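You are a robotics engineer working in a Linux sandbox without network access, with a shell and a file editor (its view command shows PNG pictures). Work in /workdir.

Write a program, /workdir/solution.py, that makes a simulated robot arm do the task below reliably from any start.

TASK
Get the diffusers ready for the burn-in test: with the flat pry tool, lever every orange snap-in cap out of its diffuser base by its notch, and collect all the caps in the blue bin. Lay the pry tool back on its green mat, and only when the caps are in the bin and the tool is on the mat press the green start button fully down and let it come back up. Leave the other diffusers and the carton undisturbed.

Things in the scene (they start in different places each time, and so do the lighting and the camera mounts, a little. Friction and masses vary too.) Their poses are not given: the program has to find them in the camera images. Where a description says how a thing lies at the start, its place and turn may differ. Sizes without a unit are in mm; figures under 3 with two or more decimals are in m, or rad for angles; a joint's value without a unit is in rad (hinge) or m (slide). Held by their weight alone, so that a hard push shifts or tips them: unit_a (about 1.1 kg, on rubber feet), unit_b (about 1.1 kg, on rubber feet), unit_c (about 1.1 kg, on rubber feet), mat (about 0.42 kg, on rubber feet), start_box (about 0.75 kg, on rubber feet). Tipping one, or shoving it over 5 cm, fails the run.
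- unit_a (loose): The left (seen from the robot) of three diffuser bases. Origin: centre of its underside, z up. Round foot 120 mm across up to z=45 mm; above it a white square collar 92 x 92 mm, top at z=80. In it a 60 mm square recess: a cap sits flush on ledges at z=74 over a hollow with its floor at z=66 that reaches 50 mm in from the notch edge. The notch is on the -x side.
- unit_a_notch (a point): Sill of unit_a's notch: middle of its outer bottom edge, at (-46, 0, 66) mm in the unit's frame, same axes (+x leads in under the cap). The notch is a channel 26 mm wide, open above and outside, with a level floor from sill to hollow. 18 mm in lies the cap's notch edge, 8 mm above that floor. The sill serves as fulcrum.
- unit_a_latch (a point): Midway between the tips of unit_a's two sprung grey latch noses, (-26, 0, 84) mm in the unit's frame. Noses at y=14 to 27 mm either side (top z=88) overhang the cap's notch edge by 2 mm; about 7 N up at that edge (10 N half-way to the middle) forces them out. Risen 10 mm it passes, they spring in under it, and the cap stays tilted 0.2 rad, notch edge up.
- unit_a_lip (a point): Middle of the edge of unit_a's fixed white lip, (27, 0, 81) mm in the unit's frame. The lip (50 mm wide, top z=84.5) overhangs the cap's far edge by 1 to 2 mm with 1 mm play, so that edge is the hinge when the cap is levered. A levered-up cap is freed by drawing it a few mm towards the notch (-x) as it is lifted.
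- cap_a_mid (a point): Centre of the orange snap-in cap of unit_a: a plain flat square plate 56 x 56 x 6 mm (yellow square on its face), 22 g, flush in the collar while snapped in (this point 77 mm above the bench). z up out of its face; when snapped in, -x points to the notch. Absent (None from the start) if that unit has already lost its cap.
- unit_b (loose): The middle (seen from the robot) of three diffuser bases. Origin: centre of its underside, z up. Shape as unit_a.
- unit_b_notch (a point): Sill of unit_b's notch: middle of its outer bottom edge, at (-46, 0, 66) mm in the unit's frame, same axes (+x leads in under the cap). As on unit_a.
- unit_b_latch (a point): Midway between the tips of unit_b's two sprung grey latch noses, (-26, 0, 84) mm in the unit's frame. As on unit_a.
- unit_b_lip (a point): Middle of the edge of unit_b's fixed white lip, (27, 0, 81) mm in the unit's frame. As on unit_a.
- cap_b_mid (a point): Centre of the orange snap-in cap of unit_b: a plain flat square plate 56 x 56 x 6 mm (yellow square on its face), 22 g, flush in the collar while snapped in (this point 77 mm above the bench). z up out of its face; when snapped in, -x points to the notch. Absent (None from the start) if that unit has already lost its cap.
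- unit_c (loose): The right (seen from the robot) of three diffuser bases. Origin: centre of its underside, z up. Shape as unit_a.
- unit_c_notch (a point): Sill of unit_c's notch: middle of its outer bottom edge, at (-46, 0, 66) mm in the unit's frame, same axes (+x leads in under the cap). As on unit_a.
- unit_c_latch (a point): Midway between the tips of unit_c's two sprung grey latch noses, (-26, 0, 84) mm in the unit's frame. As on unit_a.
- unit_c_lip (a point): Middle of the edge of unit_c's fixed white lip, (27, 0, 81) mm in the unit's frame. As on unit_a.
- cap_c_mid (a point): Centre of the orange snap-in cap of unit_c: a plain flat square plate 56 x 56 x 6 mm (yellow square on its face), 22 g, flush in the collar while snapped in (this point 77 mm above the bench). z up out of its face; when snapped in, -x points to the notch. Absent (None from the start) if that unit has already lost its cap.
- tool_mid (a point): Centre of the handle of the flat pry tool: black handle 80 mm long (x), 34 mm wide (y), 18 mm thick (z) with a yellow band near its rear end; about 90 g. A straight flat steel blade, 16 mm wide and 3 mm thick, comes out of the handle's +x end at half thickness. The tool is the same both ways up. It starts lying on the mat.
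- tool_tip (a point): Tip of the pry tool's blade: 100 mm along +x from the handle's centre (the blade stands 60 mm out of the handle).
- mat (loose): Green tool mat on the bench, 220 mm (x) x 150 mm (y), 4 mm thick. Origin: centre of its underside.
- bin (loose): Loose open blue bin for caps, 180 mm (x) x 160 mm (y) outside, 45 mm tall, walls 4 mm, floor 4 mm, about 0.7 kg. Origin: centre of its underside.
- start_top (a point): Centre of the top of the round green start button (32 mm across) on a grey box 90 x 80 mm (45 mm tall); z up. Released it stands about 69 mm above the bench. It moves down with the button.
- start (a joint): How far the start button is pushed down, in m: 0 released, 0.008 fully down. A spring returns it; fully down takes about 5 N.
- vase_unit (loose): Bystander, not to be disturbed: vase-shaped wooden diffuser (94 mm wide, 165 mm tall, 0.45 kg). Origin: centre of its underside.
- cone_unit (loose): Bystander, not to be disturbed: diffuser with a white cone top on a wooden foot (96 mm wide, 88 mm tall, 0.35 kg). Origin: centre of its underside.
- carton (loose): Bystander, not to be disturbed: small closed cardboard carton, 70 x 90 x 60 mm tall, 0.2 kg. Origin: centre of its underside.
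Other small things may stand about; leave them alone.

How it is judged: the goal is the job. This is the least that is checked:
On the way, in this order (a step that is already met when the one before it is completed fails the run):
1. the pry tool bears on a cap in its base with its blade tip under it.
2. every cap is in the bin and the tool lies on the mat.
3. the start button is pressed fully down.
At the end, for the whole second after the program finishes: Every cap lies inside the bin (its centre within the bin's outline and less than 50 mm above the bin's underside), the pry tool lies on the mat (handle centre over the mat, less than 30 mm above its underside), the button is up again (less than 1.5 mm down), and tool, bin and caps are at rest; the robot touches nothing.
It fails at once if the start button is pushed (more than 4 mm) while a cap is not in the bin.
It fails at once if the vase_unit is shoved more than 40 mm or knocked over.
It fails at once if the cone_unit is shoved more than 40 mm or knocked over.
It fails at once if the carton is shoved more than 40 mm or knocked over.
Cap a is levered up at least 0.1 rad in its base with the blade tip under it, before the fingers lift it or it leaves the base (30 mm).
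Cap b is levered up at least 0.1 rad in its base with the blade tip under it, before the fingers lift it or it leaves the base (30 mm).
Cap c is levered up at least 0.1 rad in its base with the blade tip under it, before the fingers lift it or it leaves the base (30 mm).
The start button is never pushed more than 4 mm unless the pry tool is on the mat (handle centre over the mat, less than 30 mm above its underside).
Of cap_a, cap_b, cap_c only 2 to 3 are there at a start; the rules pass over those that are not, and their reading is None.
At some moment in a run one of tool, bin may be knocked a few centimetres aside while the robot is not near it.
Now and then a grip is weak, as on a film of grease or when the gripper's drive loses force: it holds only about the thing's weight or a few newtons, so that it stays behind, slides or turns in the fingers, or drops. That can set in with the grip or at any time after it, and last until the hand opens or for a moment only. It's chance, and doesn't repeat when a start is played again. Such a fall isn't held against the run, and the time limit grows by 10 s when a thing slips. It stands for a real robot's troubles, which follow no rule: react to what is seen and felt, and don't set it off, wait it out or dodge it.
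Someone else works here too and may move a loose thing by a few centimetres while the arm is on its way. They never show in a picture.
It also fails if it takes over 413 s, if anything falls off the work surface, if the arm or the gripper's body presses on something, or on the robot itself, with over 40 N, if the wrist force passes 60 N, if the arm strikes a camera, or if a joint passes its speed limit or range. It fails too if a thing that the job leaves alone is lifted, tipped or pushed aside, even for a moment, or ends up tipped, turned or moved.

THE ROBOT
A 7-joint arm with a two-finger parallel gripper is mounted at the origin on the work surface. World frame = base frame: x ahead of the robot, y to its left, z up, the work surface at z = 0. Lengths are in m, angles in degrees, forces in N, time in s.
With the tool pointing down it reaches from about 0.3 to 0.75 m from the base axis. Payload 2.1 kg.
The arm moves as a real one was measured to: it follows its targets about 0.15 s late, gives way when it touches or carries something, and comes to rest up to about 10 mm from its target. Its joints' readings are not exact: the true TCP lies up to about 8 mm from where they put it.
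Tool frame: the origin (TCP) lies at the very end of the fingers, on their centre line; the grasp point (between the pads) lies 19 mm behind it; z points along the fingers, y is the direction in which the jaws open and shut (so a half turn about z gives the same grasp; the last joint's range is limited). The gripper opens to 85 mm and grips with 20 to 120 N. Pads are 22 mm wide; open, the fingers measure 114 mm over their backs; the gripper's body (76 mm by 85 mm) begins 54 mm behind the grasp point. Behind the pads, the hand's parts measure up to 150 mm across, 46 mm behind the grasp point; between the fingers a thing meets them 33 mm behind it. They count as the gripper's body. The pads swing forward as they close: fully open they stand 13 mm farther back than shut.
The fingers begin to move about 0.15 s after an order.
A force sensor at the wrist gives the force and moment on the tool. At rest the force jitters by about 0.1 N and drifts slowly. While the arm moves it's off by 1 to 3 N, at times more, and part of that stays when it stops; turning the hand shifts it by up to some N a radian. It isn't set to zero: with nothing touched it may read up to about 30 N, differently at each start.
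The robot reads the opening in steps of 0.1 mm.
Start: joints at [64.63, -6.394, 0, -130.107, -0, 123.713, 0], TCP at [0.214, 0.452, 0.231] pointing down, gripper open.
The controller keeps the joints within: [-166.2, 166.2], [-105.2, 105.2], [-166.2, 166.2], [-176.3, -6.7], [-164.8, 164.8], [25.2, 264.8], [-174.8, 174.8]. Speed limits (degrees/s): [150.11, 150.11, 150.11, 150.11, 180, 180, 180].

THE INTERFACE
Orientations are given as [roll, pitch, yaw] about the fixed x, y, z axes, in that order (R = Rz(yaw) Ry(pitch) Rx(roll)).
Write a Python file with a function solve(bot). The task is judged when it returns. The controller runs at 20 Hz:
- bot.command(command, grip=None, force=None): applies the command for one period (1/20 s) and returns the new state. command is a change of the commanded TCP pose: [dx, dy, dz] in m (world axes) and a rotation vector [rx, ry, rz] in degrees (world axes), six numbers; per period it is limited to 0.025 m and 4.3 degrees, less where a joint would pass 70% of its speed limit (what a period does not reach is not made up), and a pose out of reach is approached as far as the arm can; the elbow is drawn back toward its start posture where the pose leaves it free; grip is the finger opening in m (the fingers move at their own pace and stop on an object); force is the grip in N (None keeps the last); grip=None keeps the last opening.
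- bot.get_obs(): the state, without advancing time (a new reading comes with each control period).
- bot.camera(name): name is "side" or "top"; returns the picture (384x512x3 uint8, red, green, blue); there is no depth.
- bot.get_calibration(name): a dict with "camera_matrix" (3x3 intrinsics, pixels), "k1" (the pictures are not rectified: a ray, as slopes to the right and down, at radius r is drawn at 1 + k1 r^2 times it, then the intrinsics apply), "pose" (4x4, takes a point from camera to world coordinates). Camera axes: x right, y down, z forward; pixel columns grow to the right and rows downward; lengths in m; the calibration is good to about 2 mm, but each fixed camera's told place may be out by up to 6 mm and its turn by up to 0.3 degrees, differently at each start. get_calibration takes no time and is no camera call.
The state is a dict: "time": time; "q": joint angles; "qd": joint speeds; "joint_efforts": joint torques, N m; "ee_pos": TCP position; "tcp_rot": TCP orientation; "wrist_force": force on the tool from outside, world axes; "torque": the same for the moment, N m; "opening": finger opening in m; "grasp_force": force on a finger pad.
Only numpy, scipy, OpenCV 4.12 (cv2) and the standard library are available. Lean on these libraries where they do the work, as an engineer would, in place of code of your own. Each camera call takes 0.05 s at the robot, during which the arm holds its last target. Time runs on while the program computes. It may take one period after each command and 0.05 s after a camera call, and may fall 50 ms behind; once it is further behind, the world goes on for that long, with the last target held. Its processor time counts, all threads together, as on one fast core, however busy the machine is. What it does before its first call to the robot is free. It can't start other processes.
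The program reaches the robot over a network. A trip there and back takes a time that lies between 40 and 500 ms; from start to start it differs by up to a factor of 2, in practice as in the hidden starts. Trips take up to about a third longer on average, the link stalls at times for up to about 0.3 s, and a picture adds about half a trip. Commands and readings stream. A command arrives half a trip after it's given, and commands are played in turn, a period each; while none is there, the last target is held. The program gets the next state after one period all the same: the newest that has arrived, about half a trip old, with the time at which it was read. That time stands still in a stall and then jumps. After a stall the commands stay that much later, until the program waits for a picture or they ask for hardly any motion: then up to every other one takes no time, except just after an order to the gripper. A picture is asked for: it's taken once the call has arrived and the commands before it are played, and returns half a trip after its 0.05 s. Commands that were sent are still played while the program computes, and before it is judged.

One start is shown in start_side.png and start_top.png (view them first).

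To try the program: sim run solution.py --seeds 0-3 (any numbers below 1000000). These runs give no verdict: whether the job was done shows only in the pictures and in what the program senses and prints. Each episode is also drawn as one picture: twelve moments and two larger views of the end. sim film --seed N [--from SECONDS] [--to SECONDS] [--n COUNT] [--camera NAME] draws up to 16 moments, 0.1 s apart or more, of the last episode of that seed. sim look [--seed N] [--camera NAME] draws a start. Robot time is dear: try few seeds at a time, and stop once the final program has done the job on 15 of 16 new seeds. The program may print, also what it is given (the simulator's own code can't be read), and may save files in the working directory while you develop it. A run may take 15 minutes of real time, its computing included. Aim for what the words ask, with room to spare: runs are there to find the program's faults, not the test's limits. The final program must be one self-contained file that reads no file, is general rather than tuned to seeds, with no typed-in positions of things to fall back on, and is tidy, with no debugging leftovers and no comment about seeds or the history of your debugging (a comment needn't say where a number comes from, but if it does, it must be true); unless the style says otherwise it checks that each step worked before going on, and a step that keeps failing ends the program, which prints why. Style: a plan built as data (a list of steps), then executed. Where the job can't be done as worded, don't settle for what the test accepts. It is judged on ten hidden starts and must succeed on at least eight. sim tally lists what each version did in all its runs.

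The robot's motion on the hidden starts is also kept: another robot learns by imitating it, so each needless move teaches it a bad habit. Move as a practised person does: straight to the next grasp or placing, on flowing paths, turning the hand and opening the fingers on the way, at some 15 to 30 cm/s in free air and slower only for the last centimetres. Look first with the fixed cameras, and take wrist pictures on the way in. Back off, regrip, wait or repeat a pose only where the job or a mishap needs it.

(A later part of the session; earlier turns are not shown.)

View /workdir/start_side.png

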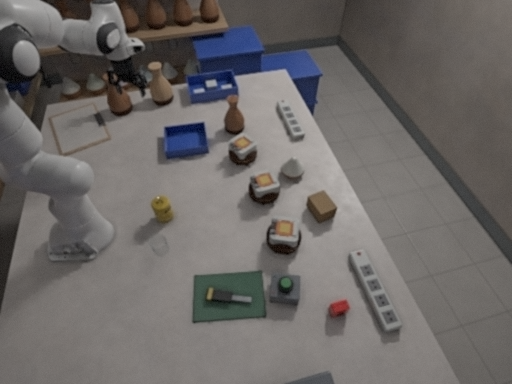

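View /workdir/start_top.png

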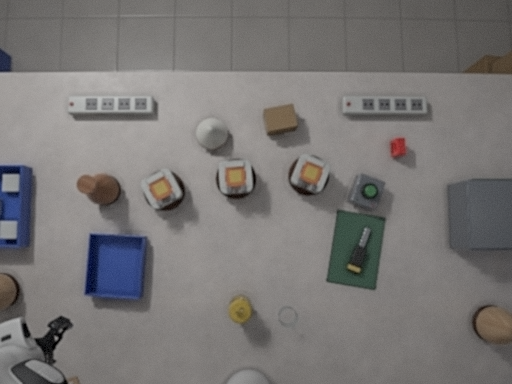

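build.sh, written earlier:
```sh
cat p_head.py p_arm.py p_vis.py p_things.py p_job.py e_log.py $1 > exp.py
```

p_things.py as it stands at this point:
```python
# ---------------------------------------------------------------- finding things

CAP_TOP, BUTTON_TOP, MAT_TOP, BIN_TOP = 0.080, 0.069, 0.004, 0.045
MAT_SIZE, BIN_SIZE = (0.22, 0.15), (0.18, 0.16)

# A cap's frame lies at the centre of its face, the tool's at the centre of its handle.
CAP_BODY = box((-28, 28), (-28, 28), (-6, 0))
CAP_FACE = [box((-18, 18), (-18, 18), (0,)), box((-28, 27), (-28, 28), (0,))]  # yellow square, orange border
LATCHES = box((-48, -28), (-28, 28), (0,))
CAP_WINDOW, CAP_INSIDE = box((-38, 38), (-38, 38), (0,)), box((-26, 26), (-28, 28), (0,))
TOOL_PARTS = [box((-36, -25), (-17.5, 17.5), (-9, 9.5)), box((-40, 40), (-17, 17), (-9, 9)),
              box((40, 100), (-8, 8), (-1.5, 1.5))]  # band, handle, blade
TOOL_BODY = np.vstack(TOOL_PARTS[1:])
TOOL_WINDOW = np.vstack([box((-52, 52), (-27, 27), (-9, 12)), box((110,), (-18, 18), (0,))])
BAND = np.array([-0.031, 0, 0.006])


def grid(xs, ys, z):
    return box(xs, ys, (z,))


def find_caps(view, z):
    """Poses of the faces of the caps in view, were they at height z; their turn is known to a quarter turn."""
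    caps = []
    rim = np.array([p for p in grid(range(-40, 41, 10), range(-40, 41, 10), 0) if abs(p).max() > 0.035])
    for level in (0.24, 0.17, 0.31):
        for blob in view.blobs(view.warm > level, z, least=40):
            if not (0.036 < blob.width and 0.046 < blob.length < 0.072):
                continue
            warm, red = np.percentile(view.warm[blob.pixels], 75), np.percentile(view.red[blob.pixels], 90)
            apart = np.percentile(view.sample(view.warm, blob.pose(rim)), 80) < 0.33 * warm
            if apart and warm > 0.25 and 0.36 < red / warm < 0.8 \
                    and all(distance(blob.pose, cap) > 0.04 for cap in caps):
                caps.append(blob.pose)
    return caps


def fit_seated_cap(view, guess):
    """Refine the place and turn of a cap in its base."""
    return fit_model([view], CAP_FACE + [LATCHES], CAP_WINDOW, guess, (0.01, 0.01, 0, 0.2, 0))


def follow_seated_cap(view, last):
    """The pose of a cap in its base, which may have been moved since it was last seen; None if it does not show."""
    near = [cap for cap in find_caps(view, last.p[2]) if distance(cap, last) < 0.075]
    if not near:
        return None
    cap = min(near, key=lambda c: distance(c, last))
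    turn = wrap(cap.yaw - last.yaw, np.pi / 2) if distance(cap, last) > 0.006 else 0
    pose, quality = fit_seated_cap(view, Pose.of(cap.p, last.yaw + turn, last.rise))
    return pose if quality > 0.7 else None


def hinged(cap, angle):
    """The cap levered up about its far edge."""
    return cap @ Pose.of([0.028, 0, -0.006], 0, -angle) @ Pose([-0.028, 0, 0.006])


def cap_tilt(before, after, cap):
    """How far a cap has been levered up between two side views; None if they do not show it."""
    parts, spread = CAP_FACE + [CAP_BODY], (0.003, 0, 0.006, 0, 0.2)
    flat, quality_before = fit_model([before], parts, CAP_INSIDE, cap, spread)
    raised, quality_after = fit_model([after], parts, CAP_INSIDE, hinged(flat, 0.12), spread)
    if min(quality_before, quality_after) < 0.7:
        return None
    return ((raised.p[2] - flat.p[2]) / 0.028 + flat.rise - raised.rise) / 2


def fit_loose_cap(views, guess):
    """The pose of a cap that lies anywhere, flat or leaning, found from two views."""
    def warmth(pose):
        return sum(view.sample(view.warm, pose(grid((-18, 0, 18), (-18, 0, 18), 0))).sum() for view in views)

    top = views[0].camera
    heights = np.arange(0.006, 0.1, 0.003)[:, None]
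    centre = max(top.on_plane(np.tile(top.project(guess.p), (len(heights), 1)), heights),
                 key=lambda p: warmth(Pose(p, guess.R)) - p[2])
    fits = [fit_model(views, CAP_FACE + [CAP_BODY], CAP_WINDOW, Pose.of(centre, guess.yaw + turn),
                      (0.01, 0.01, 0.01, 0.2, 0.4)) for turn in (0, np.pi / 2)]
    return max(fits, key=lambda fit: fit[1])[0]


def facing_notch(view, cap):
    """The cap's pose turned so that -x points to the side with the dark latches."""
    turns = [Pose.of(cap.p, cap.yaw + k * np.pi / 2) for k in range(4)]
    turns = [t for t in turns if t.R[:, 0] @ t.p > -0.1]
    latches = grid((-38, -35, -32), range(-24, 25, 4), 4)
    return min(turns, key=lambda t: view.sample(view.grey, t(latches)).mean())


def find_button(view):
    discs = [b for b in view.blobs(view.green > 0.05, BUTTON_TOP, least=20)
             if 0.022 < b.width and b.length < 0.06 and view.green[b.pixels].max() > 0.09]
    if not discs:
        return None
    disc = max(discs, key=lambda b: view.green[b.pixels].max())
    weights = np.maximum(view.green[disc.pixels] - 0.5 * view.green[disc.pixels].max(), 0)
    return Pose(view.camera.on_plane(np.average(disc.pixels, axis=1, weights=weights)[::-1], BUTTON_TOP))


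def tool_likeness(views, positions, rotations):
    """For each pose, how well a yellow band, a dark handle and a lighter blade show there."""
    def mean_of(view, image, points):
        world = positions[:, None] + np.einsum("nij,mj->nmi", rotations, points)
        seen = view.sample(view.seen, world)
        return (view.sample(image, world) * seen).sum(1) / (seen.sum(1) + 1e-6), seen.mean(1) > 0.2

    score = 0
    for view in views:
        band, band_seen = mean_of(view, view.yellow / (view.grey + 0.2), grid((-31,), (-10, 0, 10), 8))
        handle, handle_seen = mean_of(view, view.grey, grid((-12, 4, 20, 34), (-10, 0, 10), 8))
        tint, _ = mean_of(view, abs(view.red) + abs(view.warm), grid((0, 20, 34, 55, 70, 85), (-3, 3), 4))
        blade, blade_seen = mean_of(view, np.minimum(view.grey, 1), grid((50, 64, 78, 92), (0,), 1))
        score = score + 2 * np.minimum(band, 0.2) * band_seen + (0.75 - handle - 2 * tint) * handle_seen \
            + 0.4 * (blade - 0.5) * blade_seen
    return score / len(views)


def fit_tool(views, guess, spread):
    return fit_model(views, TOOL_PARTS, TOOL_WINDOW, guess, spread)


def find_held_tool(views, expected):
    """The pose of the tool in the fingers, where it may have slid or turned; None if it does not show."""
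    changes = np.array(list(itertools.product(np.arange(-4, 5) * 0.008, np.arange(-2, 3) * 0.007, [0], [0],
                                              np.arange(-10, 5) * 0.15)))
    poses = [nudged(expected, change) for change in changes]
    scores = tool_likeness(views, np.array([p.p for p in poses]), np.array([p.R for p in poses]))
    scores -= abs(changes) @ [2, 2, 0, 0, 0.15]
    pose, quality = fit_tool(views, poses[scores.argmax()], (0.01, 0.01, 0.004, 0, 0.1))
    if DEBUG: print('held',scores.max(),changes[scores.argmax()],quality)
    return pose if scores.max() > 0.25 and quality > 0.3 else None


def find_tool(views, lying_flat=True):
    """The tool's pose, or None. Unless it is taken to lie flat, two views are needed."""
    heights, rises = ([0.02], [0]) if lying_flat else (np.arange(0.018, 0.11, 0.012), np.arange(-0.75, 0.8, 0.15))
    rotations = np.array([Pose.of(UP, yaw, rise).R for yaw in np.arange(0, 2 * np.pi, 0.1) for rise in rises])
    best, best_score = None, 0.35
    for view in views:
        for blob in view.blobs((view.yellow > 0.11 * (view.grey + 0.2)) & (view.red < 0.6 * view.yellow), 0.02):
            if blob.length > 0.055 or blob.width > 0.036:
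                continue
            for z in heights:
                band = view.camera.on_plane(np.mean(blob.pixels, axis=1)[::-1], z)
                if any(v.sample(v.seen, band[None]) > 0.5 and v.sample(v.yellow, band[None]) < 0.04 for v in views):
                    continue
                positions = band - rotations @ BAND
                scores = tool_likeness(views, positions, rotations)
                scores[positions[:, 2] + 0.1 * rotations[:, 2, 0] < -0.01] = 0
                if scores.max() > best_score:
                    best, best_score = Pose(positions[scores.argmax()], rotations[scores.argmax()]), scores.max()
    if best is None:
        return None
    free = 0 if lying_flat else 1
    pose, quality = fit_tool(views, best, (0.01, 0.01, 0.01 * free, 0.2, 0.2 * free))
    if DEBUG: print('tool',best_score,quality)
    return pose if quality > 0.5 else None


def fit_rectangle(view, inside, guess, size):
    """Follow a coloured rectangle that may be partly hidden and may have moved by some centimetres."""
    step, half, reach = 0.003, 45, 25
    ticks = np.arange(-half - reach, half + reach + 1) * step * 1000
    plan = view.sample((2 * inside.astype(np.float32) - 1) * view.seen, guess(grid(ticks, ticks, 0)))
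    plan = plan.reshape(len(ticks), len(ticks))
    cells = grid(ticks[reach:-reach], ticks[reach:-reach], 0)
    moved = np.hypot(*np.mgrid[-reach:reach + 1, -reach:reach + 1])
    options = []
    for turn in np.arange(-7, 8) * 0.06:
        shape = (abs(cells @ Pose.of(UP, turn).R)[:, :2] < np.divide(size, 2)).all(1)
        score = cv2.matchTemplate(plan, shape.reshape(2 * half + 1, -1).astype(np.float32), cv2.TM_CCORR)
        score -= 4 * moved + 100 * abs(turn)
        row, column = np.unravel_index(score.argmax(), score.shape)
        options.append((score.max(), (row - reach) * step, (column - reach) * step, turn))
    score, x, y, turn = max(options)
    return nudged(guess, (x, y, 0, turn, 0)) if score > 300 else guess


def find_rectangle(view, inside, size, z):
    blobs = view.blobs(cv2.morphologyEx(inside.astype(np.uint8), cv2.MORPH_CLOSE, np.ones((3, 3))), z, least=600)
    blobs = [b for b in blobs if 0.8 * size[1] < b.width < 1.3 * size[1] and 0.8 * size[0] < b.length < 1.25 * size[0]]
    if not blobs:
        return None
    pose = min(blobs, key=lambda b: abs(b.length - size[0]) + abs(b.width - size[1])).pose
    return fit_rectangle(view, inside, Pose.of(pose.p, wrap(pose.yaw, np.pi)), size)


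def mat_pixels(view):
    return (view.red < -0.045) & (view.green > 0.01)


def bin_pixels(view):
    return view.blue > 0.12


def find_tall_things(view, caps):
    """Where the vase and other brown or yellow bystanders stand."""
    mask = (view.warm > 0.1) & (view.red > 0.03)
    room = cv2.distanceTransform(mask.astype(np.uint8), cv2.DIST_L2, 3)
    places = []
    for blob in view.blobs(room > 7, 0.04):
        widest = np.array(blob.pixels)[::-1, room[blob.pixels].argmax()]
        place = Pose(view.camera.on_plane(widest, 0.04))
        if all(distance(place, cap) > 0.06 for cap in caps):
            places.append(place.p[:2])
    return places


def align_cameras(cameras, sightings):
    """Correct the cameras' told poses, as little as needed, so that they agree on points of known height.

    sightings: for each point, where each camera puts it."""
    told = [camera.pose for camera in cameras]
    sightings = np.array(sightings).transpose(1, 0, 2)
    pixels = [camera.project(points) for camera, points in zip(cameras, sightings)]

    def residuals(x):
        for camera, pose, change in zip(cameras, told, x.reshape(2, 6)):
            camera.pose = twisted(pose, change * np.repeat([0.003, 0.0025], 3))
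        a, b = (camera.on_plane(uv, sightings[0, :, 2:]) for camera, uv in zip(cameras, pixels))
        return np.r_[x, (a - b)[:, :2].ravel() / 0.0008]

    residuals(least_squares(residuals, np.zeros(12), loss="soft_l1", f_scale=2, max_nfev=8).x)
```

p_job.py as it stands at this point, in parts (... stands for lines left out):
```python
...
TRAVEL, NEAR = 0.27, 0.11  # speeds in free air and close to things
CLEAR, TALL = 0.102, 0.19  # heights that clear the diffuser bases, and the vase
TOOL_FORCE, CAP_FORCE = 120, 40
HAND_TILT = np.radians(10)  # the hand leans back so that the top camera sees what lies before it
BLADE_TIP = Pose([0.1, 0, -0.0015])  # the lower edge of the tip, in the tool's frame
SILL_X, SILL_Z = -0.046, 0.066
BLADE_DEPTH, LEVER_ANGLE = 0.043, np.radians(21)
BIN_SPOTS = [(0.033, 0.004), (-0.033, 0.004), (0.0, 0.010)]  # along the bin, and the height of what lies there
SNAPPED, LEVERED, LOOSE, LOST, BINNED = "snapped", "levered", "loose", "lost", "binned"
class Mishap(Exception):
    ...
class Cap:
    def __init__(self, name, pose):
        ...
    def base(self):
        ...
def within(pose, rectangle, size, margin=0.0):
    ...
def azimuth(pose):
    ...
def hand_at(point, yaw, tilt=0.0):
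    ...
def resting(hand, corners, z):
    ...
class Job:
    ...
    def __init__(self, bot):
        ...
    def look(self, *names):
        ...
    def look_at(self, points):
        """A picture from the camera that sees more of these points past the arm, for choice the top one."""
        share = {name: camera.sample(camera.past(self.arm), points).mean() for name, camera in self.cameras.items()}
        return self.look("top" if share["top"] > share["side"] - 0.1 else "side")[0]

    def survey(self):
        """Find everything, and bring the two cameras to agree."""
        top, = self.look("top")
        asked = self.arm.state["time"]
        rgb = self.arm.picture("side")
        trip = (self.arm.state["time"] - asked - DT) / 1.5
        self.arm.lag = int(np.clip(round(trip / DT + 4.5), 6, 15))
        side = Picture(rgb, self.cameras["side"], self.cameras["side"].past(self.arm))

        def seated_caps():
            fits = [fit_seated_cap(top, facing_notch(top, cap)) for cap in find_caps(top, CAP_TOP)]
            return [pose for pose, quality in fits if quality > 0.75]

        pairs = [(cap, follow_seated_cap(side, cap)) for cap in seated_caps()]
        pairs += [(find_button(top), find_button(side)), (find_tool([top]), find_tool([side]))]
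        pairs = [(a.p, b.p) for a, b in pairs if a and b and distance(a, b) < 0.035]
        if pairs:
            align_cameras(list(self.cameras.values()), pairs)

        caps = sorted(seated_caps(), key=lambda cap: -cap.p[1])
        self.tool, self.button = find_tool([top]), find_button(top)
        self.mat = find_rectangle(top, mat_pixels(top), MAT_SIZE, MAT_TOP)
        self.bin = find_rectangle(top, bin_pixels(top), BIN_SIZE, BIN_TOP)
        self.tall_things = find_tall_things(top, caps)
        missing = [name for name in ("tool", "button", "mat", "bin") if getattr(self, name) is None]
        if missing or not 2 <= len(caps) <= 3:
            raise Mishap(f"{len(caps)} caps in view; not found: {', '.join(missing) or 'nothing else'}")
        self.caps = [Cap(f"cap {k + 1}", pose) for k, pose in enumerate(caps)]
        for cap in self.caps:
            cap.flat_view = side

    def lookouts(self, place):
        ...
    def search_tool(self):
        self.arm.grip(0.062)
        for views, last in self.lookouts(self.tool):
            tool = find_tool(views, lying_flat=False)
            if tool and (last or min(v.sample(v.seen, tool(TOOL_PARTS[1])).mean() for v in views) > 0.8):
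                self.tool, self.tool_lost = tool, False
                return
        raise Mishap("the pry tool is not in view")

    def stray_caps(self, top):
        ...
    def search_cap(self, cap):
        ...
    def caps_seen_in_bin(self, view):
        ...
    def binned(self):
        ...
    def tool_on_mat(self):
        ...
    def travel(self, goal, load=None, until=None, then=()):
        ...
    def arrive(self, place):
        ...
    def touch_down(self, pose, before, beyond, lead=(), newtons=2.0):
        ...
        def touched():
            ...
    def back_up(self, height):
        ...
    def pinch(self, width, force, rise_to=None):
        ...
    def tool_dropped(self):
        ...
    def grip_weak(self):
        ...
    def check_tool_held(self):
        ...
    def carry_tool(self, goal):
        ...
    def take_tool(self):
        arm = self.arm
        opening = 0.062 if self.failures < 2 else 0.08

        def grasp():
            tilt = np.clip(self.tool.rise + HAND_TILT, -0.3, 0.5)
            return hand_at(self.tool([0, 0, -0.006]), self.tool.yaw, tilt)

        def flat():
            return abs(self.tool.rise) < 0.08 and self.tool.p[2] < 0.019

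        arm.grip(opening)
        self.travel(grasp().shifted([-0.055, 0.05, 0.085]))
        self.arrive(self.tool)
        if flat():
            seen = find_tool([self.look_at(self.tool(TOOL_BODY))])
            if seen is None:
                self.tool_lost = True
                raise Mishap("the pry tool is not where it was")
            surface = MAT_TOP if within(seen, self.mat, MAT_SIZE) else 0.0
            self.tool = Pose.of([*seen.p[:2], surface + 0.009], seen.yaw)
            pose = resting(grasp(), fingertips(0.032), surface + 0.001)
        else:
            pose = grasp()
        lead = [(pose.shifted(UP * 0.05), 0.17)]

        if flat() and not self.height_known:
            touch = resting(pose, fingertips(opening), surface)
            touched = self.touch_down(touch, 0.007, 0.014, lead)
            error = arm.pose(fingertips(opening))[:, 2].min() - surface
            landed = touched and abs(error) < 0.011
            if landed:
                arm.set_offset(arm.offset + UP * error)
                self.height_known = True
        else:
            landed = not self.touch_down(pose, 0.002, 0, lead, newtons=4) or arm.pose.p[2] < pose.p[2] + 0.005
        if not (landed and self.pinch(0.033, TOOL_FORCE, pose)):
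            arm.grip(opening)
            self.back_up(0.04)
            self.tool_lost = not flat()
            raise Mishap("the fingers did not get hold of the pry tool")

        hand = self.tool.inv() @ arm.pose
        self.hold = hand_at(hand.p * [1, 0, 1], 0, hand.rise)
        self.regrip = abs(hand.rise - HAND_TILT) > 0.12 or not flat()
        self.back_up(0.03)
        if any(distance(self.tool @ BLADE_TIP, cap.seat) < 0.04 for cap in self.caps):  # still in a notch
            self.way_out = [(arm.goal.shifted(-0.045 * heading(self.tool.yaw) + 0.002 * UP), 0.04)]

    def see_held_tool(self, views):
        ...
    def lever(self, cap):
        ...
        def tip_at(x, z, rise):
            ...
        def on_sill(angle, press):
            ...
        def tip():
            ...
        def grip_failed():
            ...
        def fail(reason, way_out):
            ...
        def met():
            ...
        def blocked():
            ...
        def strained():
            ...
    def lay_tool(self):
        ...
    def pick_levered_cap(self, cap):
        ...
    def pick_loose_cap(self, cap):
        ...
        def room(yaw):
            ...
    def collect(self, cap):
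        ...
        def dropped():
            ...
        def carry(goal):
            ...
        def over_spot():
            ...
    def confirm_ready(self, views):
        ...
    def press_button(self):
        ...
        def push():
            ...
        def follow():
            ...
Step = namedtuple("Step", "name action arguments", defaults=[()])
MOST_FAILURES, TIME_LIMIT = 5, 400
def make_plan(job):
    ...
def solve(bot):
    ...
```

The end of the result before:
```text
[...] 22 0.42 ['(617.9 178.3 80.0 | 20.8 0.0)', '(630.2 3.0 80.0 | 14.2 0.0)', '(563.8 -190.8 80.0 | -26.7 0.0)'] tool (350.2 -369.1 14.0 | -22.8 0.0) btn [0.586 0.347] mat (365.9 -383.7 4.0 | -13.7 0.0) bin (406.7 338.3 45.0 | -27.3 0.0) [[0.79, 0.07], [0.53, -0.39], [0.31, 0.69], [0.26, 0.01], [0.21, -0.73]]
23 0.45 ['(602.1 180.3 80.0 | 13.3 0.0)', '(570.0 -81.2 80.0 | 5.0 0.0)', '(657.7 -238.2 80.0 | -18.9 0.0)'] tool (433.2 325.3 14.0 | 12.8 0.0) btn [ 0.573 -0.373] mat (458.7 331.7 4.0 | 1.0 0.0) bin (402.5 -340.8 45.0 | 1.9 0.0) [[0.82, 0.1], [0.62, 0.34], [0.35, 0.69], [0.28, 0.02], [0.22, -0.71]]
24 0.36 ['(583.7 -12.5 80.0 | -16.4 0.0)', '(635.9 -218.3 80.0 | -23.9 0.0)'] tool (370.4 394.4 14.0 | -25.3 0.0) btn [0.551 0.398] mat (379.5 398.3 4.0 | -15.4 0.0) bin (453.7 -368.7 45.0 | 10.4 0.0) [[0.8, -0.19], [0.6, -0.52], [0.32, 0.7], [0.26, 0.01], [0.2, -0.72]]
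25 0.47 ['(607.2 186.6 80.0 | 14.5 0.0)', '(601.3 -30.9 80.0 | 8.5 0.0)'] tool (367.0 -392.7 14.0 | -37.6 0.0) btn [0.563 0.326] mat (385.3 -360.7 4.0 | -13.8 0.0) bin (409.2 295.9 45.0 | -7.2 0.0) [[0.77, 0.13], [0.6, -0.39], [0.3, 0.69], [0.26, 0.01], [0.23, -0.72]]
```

```bash
cd /workdir; python3 - <<'E'
s=open('p_things.py').read()
a=s.index('def tool_likeness');b=s.index('def fit_tool')
s=s[:a]+'''def tool_likeness(views, positions, rotations):
    """For each pose, how well a yellow band, a black handle and a grey blade stand out there."""
    def mean_of(view, image, points):
        world = positions[:, None] + (rotations @ points.T).transpose(0, 2, 1)
        total, seen = view.sample(np.dstack([image * view.seen, view.seen]), world).mean(1).T
        return total / (seen + 1e-6), seen > 0.2

    score = 0
    for view in views:
        tint = np.minimum((abs(view.red) + abs(view.warm)) / (view.grey + 0.2), 0.2)
        band, band_seen = mean_of(view, view.yellow / (view.grey + 0.2), grid((-31,), (-10, 0, 10), 8))
        handle, handle_seen = mean_of(view, view.grey + 2 * tint, grid((-12, 4, 20, 34), (-10, 0, 10), 8))
        blade, blade_seen = mean_of(view, np.minimum(view.grey, 1) - 2 * tint, grid((50, 64, 78, 92), (0,), 1))
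        score = score + 2 * np.minimum(band, 0.2) * band_seen + (0.75 - handle) * handle_seen \\
            + 0.5 * (blade - 0.6) * blade_seen
    return score / len(views)


'''+s[b:]
s=s.replace('''            if blob.length > 0.055 or blob.width > 0.036:
''','''            on_cap = np.median(view.sample(view.red, blob.pose(grid((-22, 22), (-8, 8), 0)))) > 0.1
            if blob.length > 0.055 or blob.width > 0.03 or on_cap:
''')
open('p_things.py','w').write(s)
E
cat > t13.py <<'E'
exec(open('t12.py').read().split('for k in')[0]);DEBUG=True
T=[]
for k in range(2,26):
    s=Job(Bot(k))
    for c in('top','side'):
        cam=s.cameras[c];im=Bot(k).camera(c);v=Picture(im,cam,cam.past(s.arm));p=find_tool([v])
        if p is None: print(k,c,'none');T.append(np.zeros((220,220,3),np.uint8));continue
        u,w=cam.project(p([.03,0,0])).astype(int);t=cv2.resize(im[w-30:w+30,u-30:u+30],(240,240),interpolation=cv2.INTER_CUBIC)
        for part in TOOL_PARTS: cv2.polylines(t,[cv2.convexHull(((cam.project(p(part))-[u-30,w-30]+.5)*4).astype(np.int32))],True,(255,0,0))
        T.append(t[10:230,10:230])
cv2.imwrite('v2.png',np.vstack([np.hstack(T[k:k+8]) for k in range(0,48,8)])[...,::-1])
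E
python3 t13.py | awk '{printf "%s %.2f %.2f; ",$1,$2,$3}'
```

View /workdir/v2.png

```text
tool 0.76 0.87; tool 0.74 0.81; tool 0.71 0.88; tool 0.73 0.83; tool 0.66 0.92; tool 0.63 0.79; tool 0.64 0.90; tool 0.70 0.77; tool 0.72 0.83; tool 0.48 0.66; tool 0.68 0.81; 7 0.00 0.00; tool 0.68 0.86; tool 0.65 0.83; tool 0.62 0.87; tool 0.55 0.86; tool 0.56 0.77; 10 0.00 0.00; tool 0.71 0.85; tool 0.65 0.83; tool 0.73 0.90; tool 0.80 0.80; tool 0.66 0.87; tool 0.72 0.86; tool 0.84 0.77; tool 0.57 0.80; tool 0.68 0.88; tool 0.75 0.82; tool 0.64 0.81; tool 0.51 0.80; tool 0.52 0.69; tool 0.39 0.56; tool 0.53 0.86; tool 0.51 0.82; tool 0.50 0.82; tool 0.42 0.54; tool 0.61 0.83; tool 0.74 0.80; tool 0.55 0.82; tool 0.42 0.53; tool 0.79 0.88; tool 0.67 0.86; tool 0.53 0.73; 23 0.00 0.00; tool 0.59 0.82; tool 0.44 0.46; 24 0.00 0.00; tool 0.59 0.84; tool 0.59 0.79;
```

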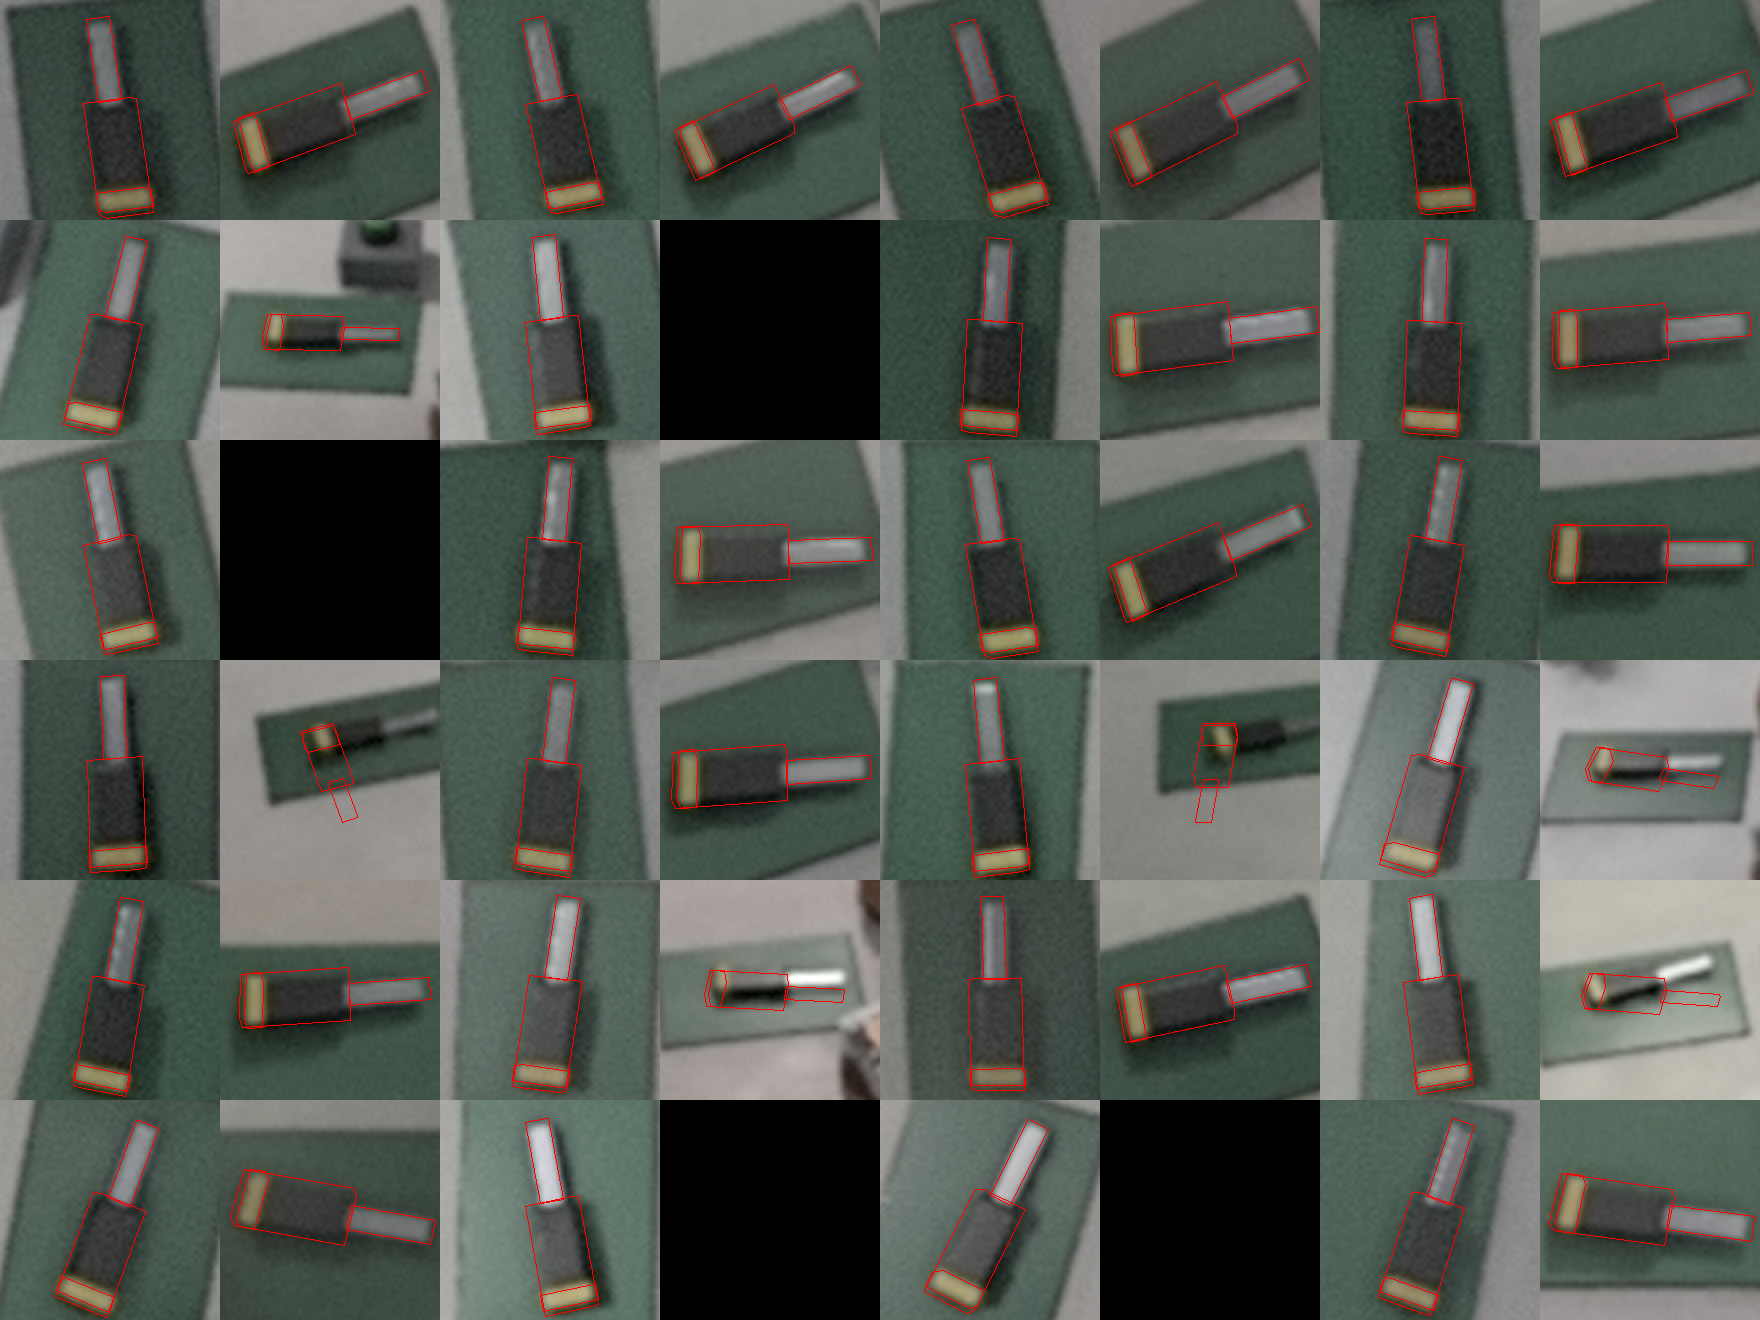

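```bash
cd /workdir; python3 - <<'E'
s=open('p_things.py').read()
a=s.index('TOOL_PARTS = ');b=s.index('TOOL_WINDOW')
s=s[:a]+'''HANDLE, BLADE = box((-40, 40), (-17, 17), (-9, 9)), box((40, 100), (-8, 8), (-1.5, 1.5))
TOOL_BODY = np.vstack([HANDLE, BLADE])
TOOL_PARTS = [box((-36, -25), (-17.5, 17.5), (9.5,)), box((-36, -25), (-17.5, 17.5), (-9, 9.5)),
              box((-40, 40), (-17, 17), (9,)), HANDLE, BLADE]  # band and handle shine on top, unlike their sides
'''+s[b:]
s=s.replace('''        handle, handle_seen = mean_of(view, view.grey + 2 * tint, grid((-12, 4, 20, 34), (-10, 0, 10), 8))
''','''        black = cv2.erode(view.grey, np.ones((2, 2)))
        handle, handle_seen = mean_of(view, black + tint, grid((-12, 4, 20, 34), (-12, 0, 12), 3))
''')
s=s.replace("def find_tool(views, lying_flat=True):","def find_tool(views, lying_flat=True, last=None):")
s=s.replace('''two views are needed."""''','''two views are needed.

    last: where it lay a moment ago, if that is known."""''')
s=s.replace('''    rotations = np.array([Pose.of(UP, yaw, rise).R for yaw in np.arange(0, 2 * np.pi, 0.1) for rise in rises])
    best, best_score = None, 0.35''','''    yaws = last.yaw + np.arange(-8, 9) * 0.08 if last else np.arange(0, 2 * np.pi, 0.08)
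    rotations = np.array([Pose.of(UP, yaw, rise).R for yaw in yaws for rise in rises])
    best, best_score = None, 0.3''')
s=s.replace("(view.yellow > 0.11 * (view.grey + 0.2)) & (view.red < 0.6 * view.yellow), 0.02)","(view.yellow > 0.1 * (view.grey + 0.2)) & (view.red < 0.7 * view.yellow), 0.02, 5)")
s=s.replace("blob.width > 0.03 or","blob.width > 0.033 or")
open('p_things.py','w').write(s)
s=open('p_job.py').read()
s=s.replace("TOOL_PARTS[1]","HANDLE")
s=s.replace('''        return self.look("top" if share["top"] > share["side"] - 0.1 else "side")[0]''','''        sharpness = min(0.95, 1 / np.linalg.norm(points.mean(0) - self.cameras["side"].pose.p))
        return self.look("top" if share["top"] >= sharpness * share["side"] else "side")[0]''')
s=s.replace("[-0.055, 0.05, 0.085]","[-0.06, 0.07, 0.085]").replace("find_tool([self.look_at(self.tool(TOOL_BODY))])","find_tool([self.look_at(self.tool(TOOL_BODY))], last=self.tool)")
s=s.replace('''        pairs += [(find_button(top), find_button(side)), (find_tool([top]), find_tool([side]))]
''','''        pairs.append((find_button(top), find_button(side)))
        tool = find_tool([top])
        if tool and distance(tool, self.cameras["side"].pose) < 0.6:
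            pairs.append((tool, find_tool([side], last=tool)))
''')
open('p_job.py','w').write(s)
E
sed -i 's/p=find_tool(\[v\])/p=find_tool([v]) if c=="top" else find_tool([v],last=p)/' t13.py
python3 t13.py | awk '{printf "%s %.2f %.2f; ",$1,$2,$3}'; sh build.sh; sim run exp.py --seeds 1
```

View /workdir/v2.png

```text
tool 0.80 0.85; tool 0.81 0.86; tool 0.74 0.88; tool 0.83 0.87; tool 0.77 0.68; tool 0.73 0.72; tool 0.76 0.70; tool 0.78 0.69; tool 0.79 0.87; tool 0.65 0.83; tool 0.80 0.84; tool 0.36 0.57; tool 0.81 0.82; tool 0.77 0.72; tool 0.69 0.89; tool 0.64 0.89; tool 0.67 0.83; 10 0.00 0.00; tool 0.82 0.78; tool 0.75 0.74; tool 0.76 0.90; tool 0.86 0.86; tool 0.74 0.88; tool 0.79 0.84; tool 0.89 0.84; 14 0.00 0.00; tool 0.72 0.90; tool 0.83 0.83; tool 0.77 0.84; tool 0.62 0.84; tool 0.58 0.77; tool 0.56 0.87; tool 0.69 0.75; tool 0.68 0.79; tool 0.63 0.83; tool 0.60 0.70; tool 0.65 0.84; tool 0.82 0.88; tool 0.65 0.85; tool 0.57 0.67; tool 0.81 0.93; tool 0.73 0.87; tool 0.75 0.74; seed 1: ran (40.29 s, 0.8 s of it while the program computed)
  peaks (forces smoothed over 0.04 s; joint_speed as a share of its limit): {'wrist_N': 34.11, 'joint_speed': 0.69}
  printed:
    -- 0.0 survey 0
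    tool 0.76569265 0.8086738002938217
    tool 0.7941644 0.7624025043413287
    tool 0.7652389 0.8097320500378954
    lag 9 ['(676.1 49.0 80.0 | -7.7 0.0)', '(575.9 -231.8 80.0 | -30.4 0.0)'] tool (408.5 -437.8 14.0 | -10.9 0.0) btn (609.0 -364.2 69.0 | 0.0 0.0) mat (422.0 -396.7 4.0 | 11.0 0.0) bin (380.1 337.1 45.0 | 0.6 0.0) [[0.82, 0.08], [0.6, 0.41], [0.31, 0.72], [0.25, 0.02], [0.2, -0.73]]
    -- 0.8 take_tool 2
    tool 0.77300906 0.8028477991088097
      hold (1.1 0.0 -8.2 | 0.0 9.8) off [0.     0.     4.7634]
    -- 8.7 lever 142
    held 0.5601952 [-0.008  0.     0.     0.     0.   ] 0.8213859195249755
      hold (4.1 -0.0 -6.3 | 0.0 19.4) off [-1.3826 -2.4463  4.7634]
    11.9 s: could not lever cap 2: the pry tool is not held well
    -- 11.9 lay_tool 189
    -- 16.0 take_tool 266
    tool 0.77641153 0.8429682752170403
    19.6 s: could not take the pry tool: the fingers did not get hold of the pry tool
    -- 19.6 take_tool 330
    tool 0.7769598 0.839944747493577
    23.4 s: could not take the pry tool: the fingers did not get hold of the pry tool
    -- 23.4 take_tool 396
    tool 0.7800263 0.8528767497374907
    28.4 s: could not take the pry tool: the fingers did not get hold of the pry tool
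    -- 28.4 take_tool 489
    tool 0.7744827 0.8423920080351959
    33.6 s: could not take the pry tool: the fingers did not get hold of the pry tool
    -- 33.6 take_tool 584
    tool 0.75829184 0.8303664070113588
    38.7 s: could not take the pry tool: the fingers did not get hold of the pry tool
    Giving up: 'take the pry tool' failed 5 times.
    logs/r_23239.pkl
seed 1 drawn, picture: /workdir/pics/film_5_1.png
1 run
Traceback (most recent call last):
  File "/workdir/t13.py", line 8, in <module>
    u,w=cam.project(p([.03,0,0])).astype(int);t=cv2.resize(im[w-30:w+30,u-30:u+30],(240,240),interpolation=cv2.INTER_CUBIC)
                                                ~~~~~~~~~~^^^^^^^^^^^^^^^^^^^^^^^^^^^^^^^^^^^^^^^^^^^^^^^^^^^^^^^^^^^^^^^^^
cv2.error: OpenCV(4.12.0) /io/opencv/modules/imgproc/src/resize.cpp:4208: error: (-215:Assertion failed) !ssize.empty() in function 'resize'
```

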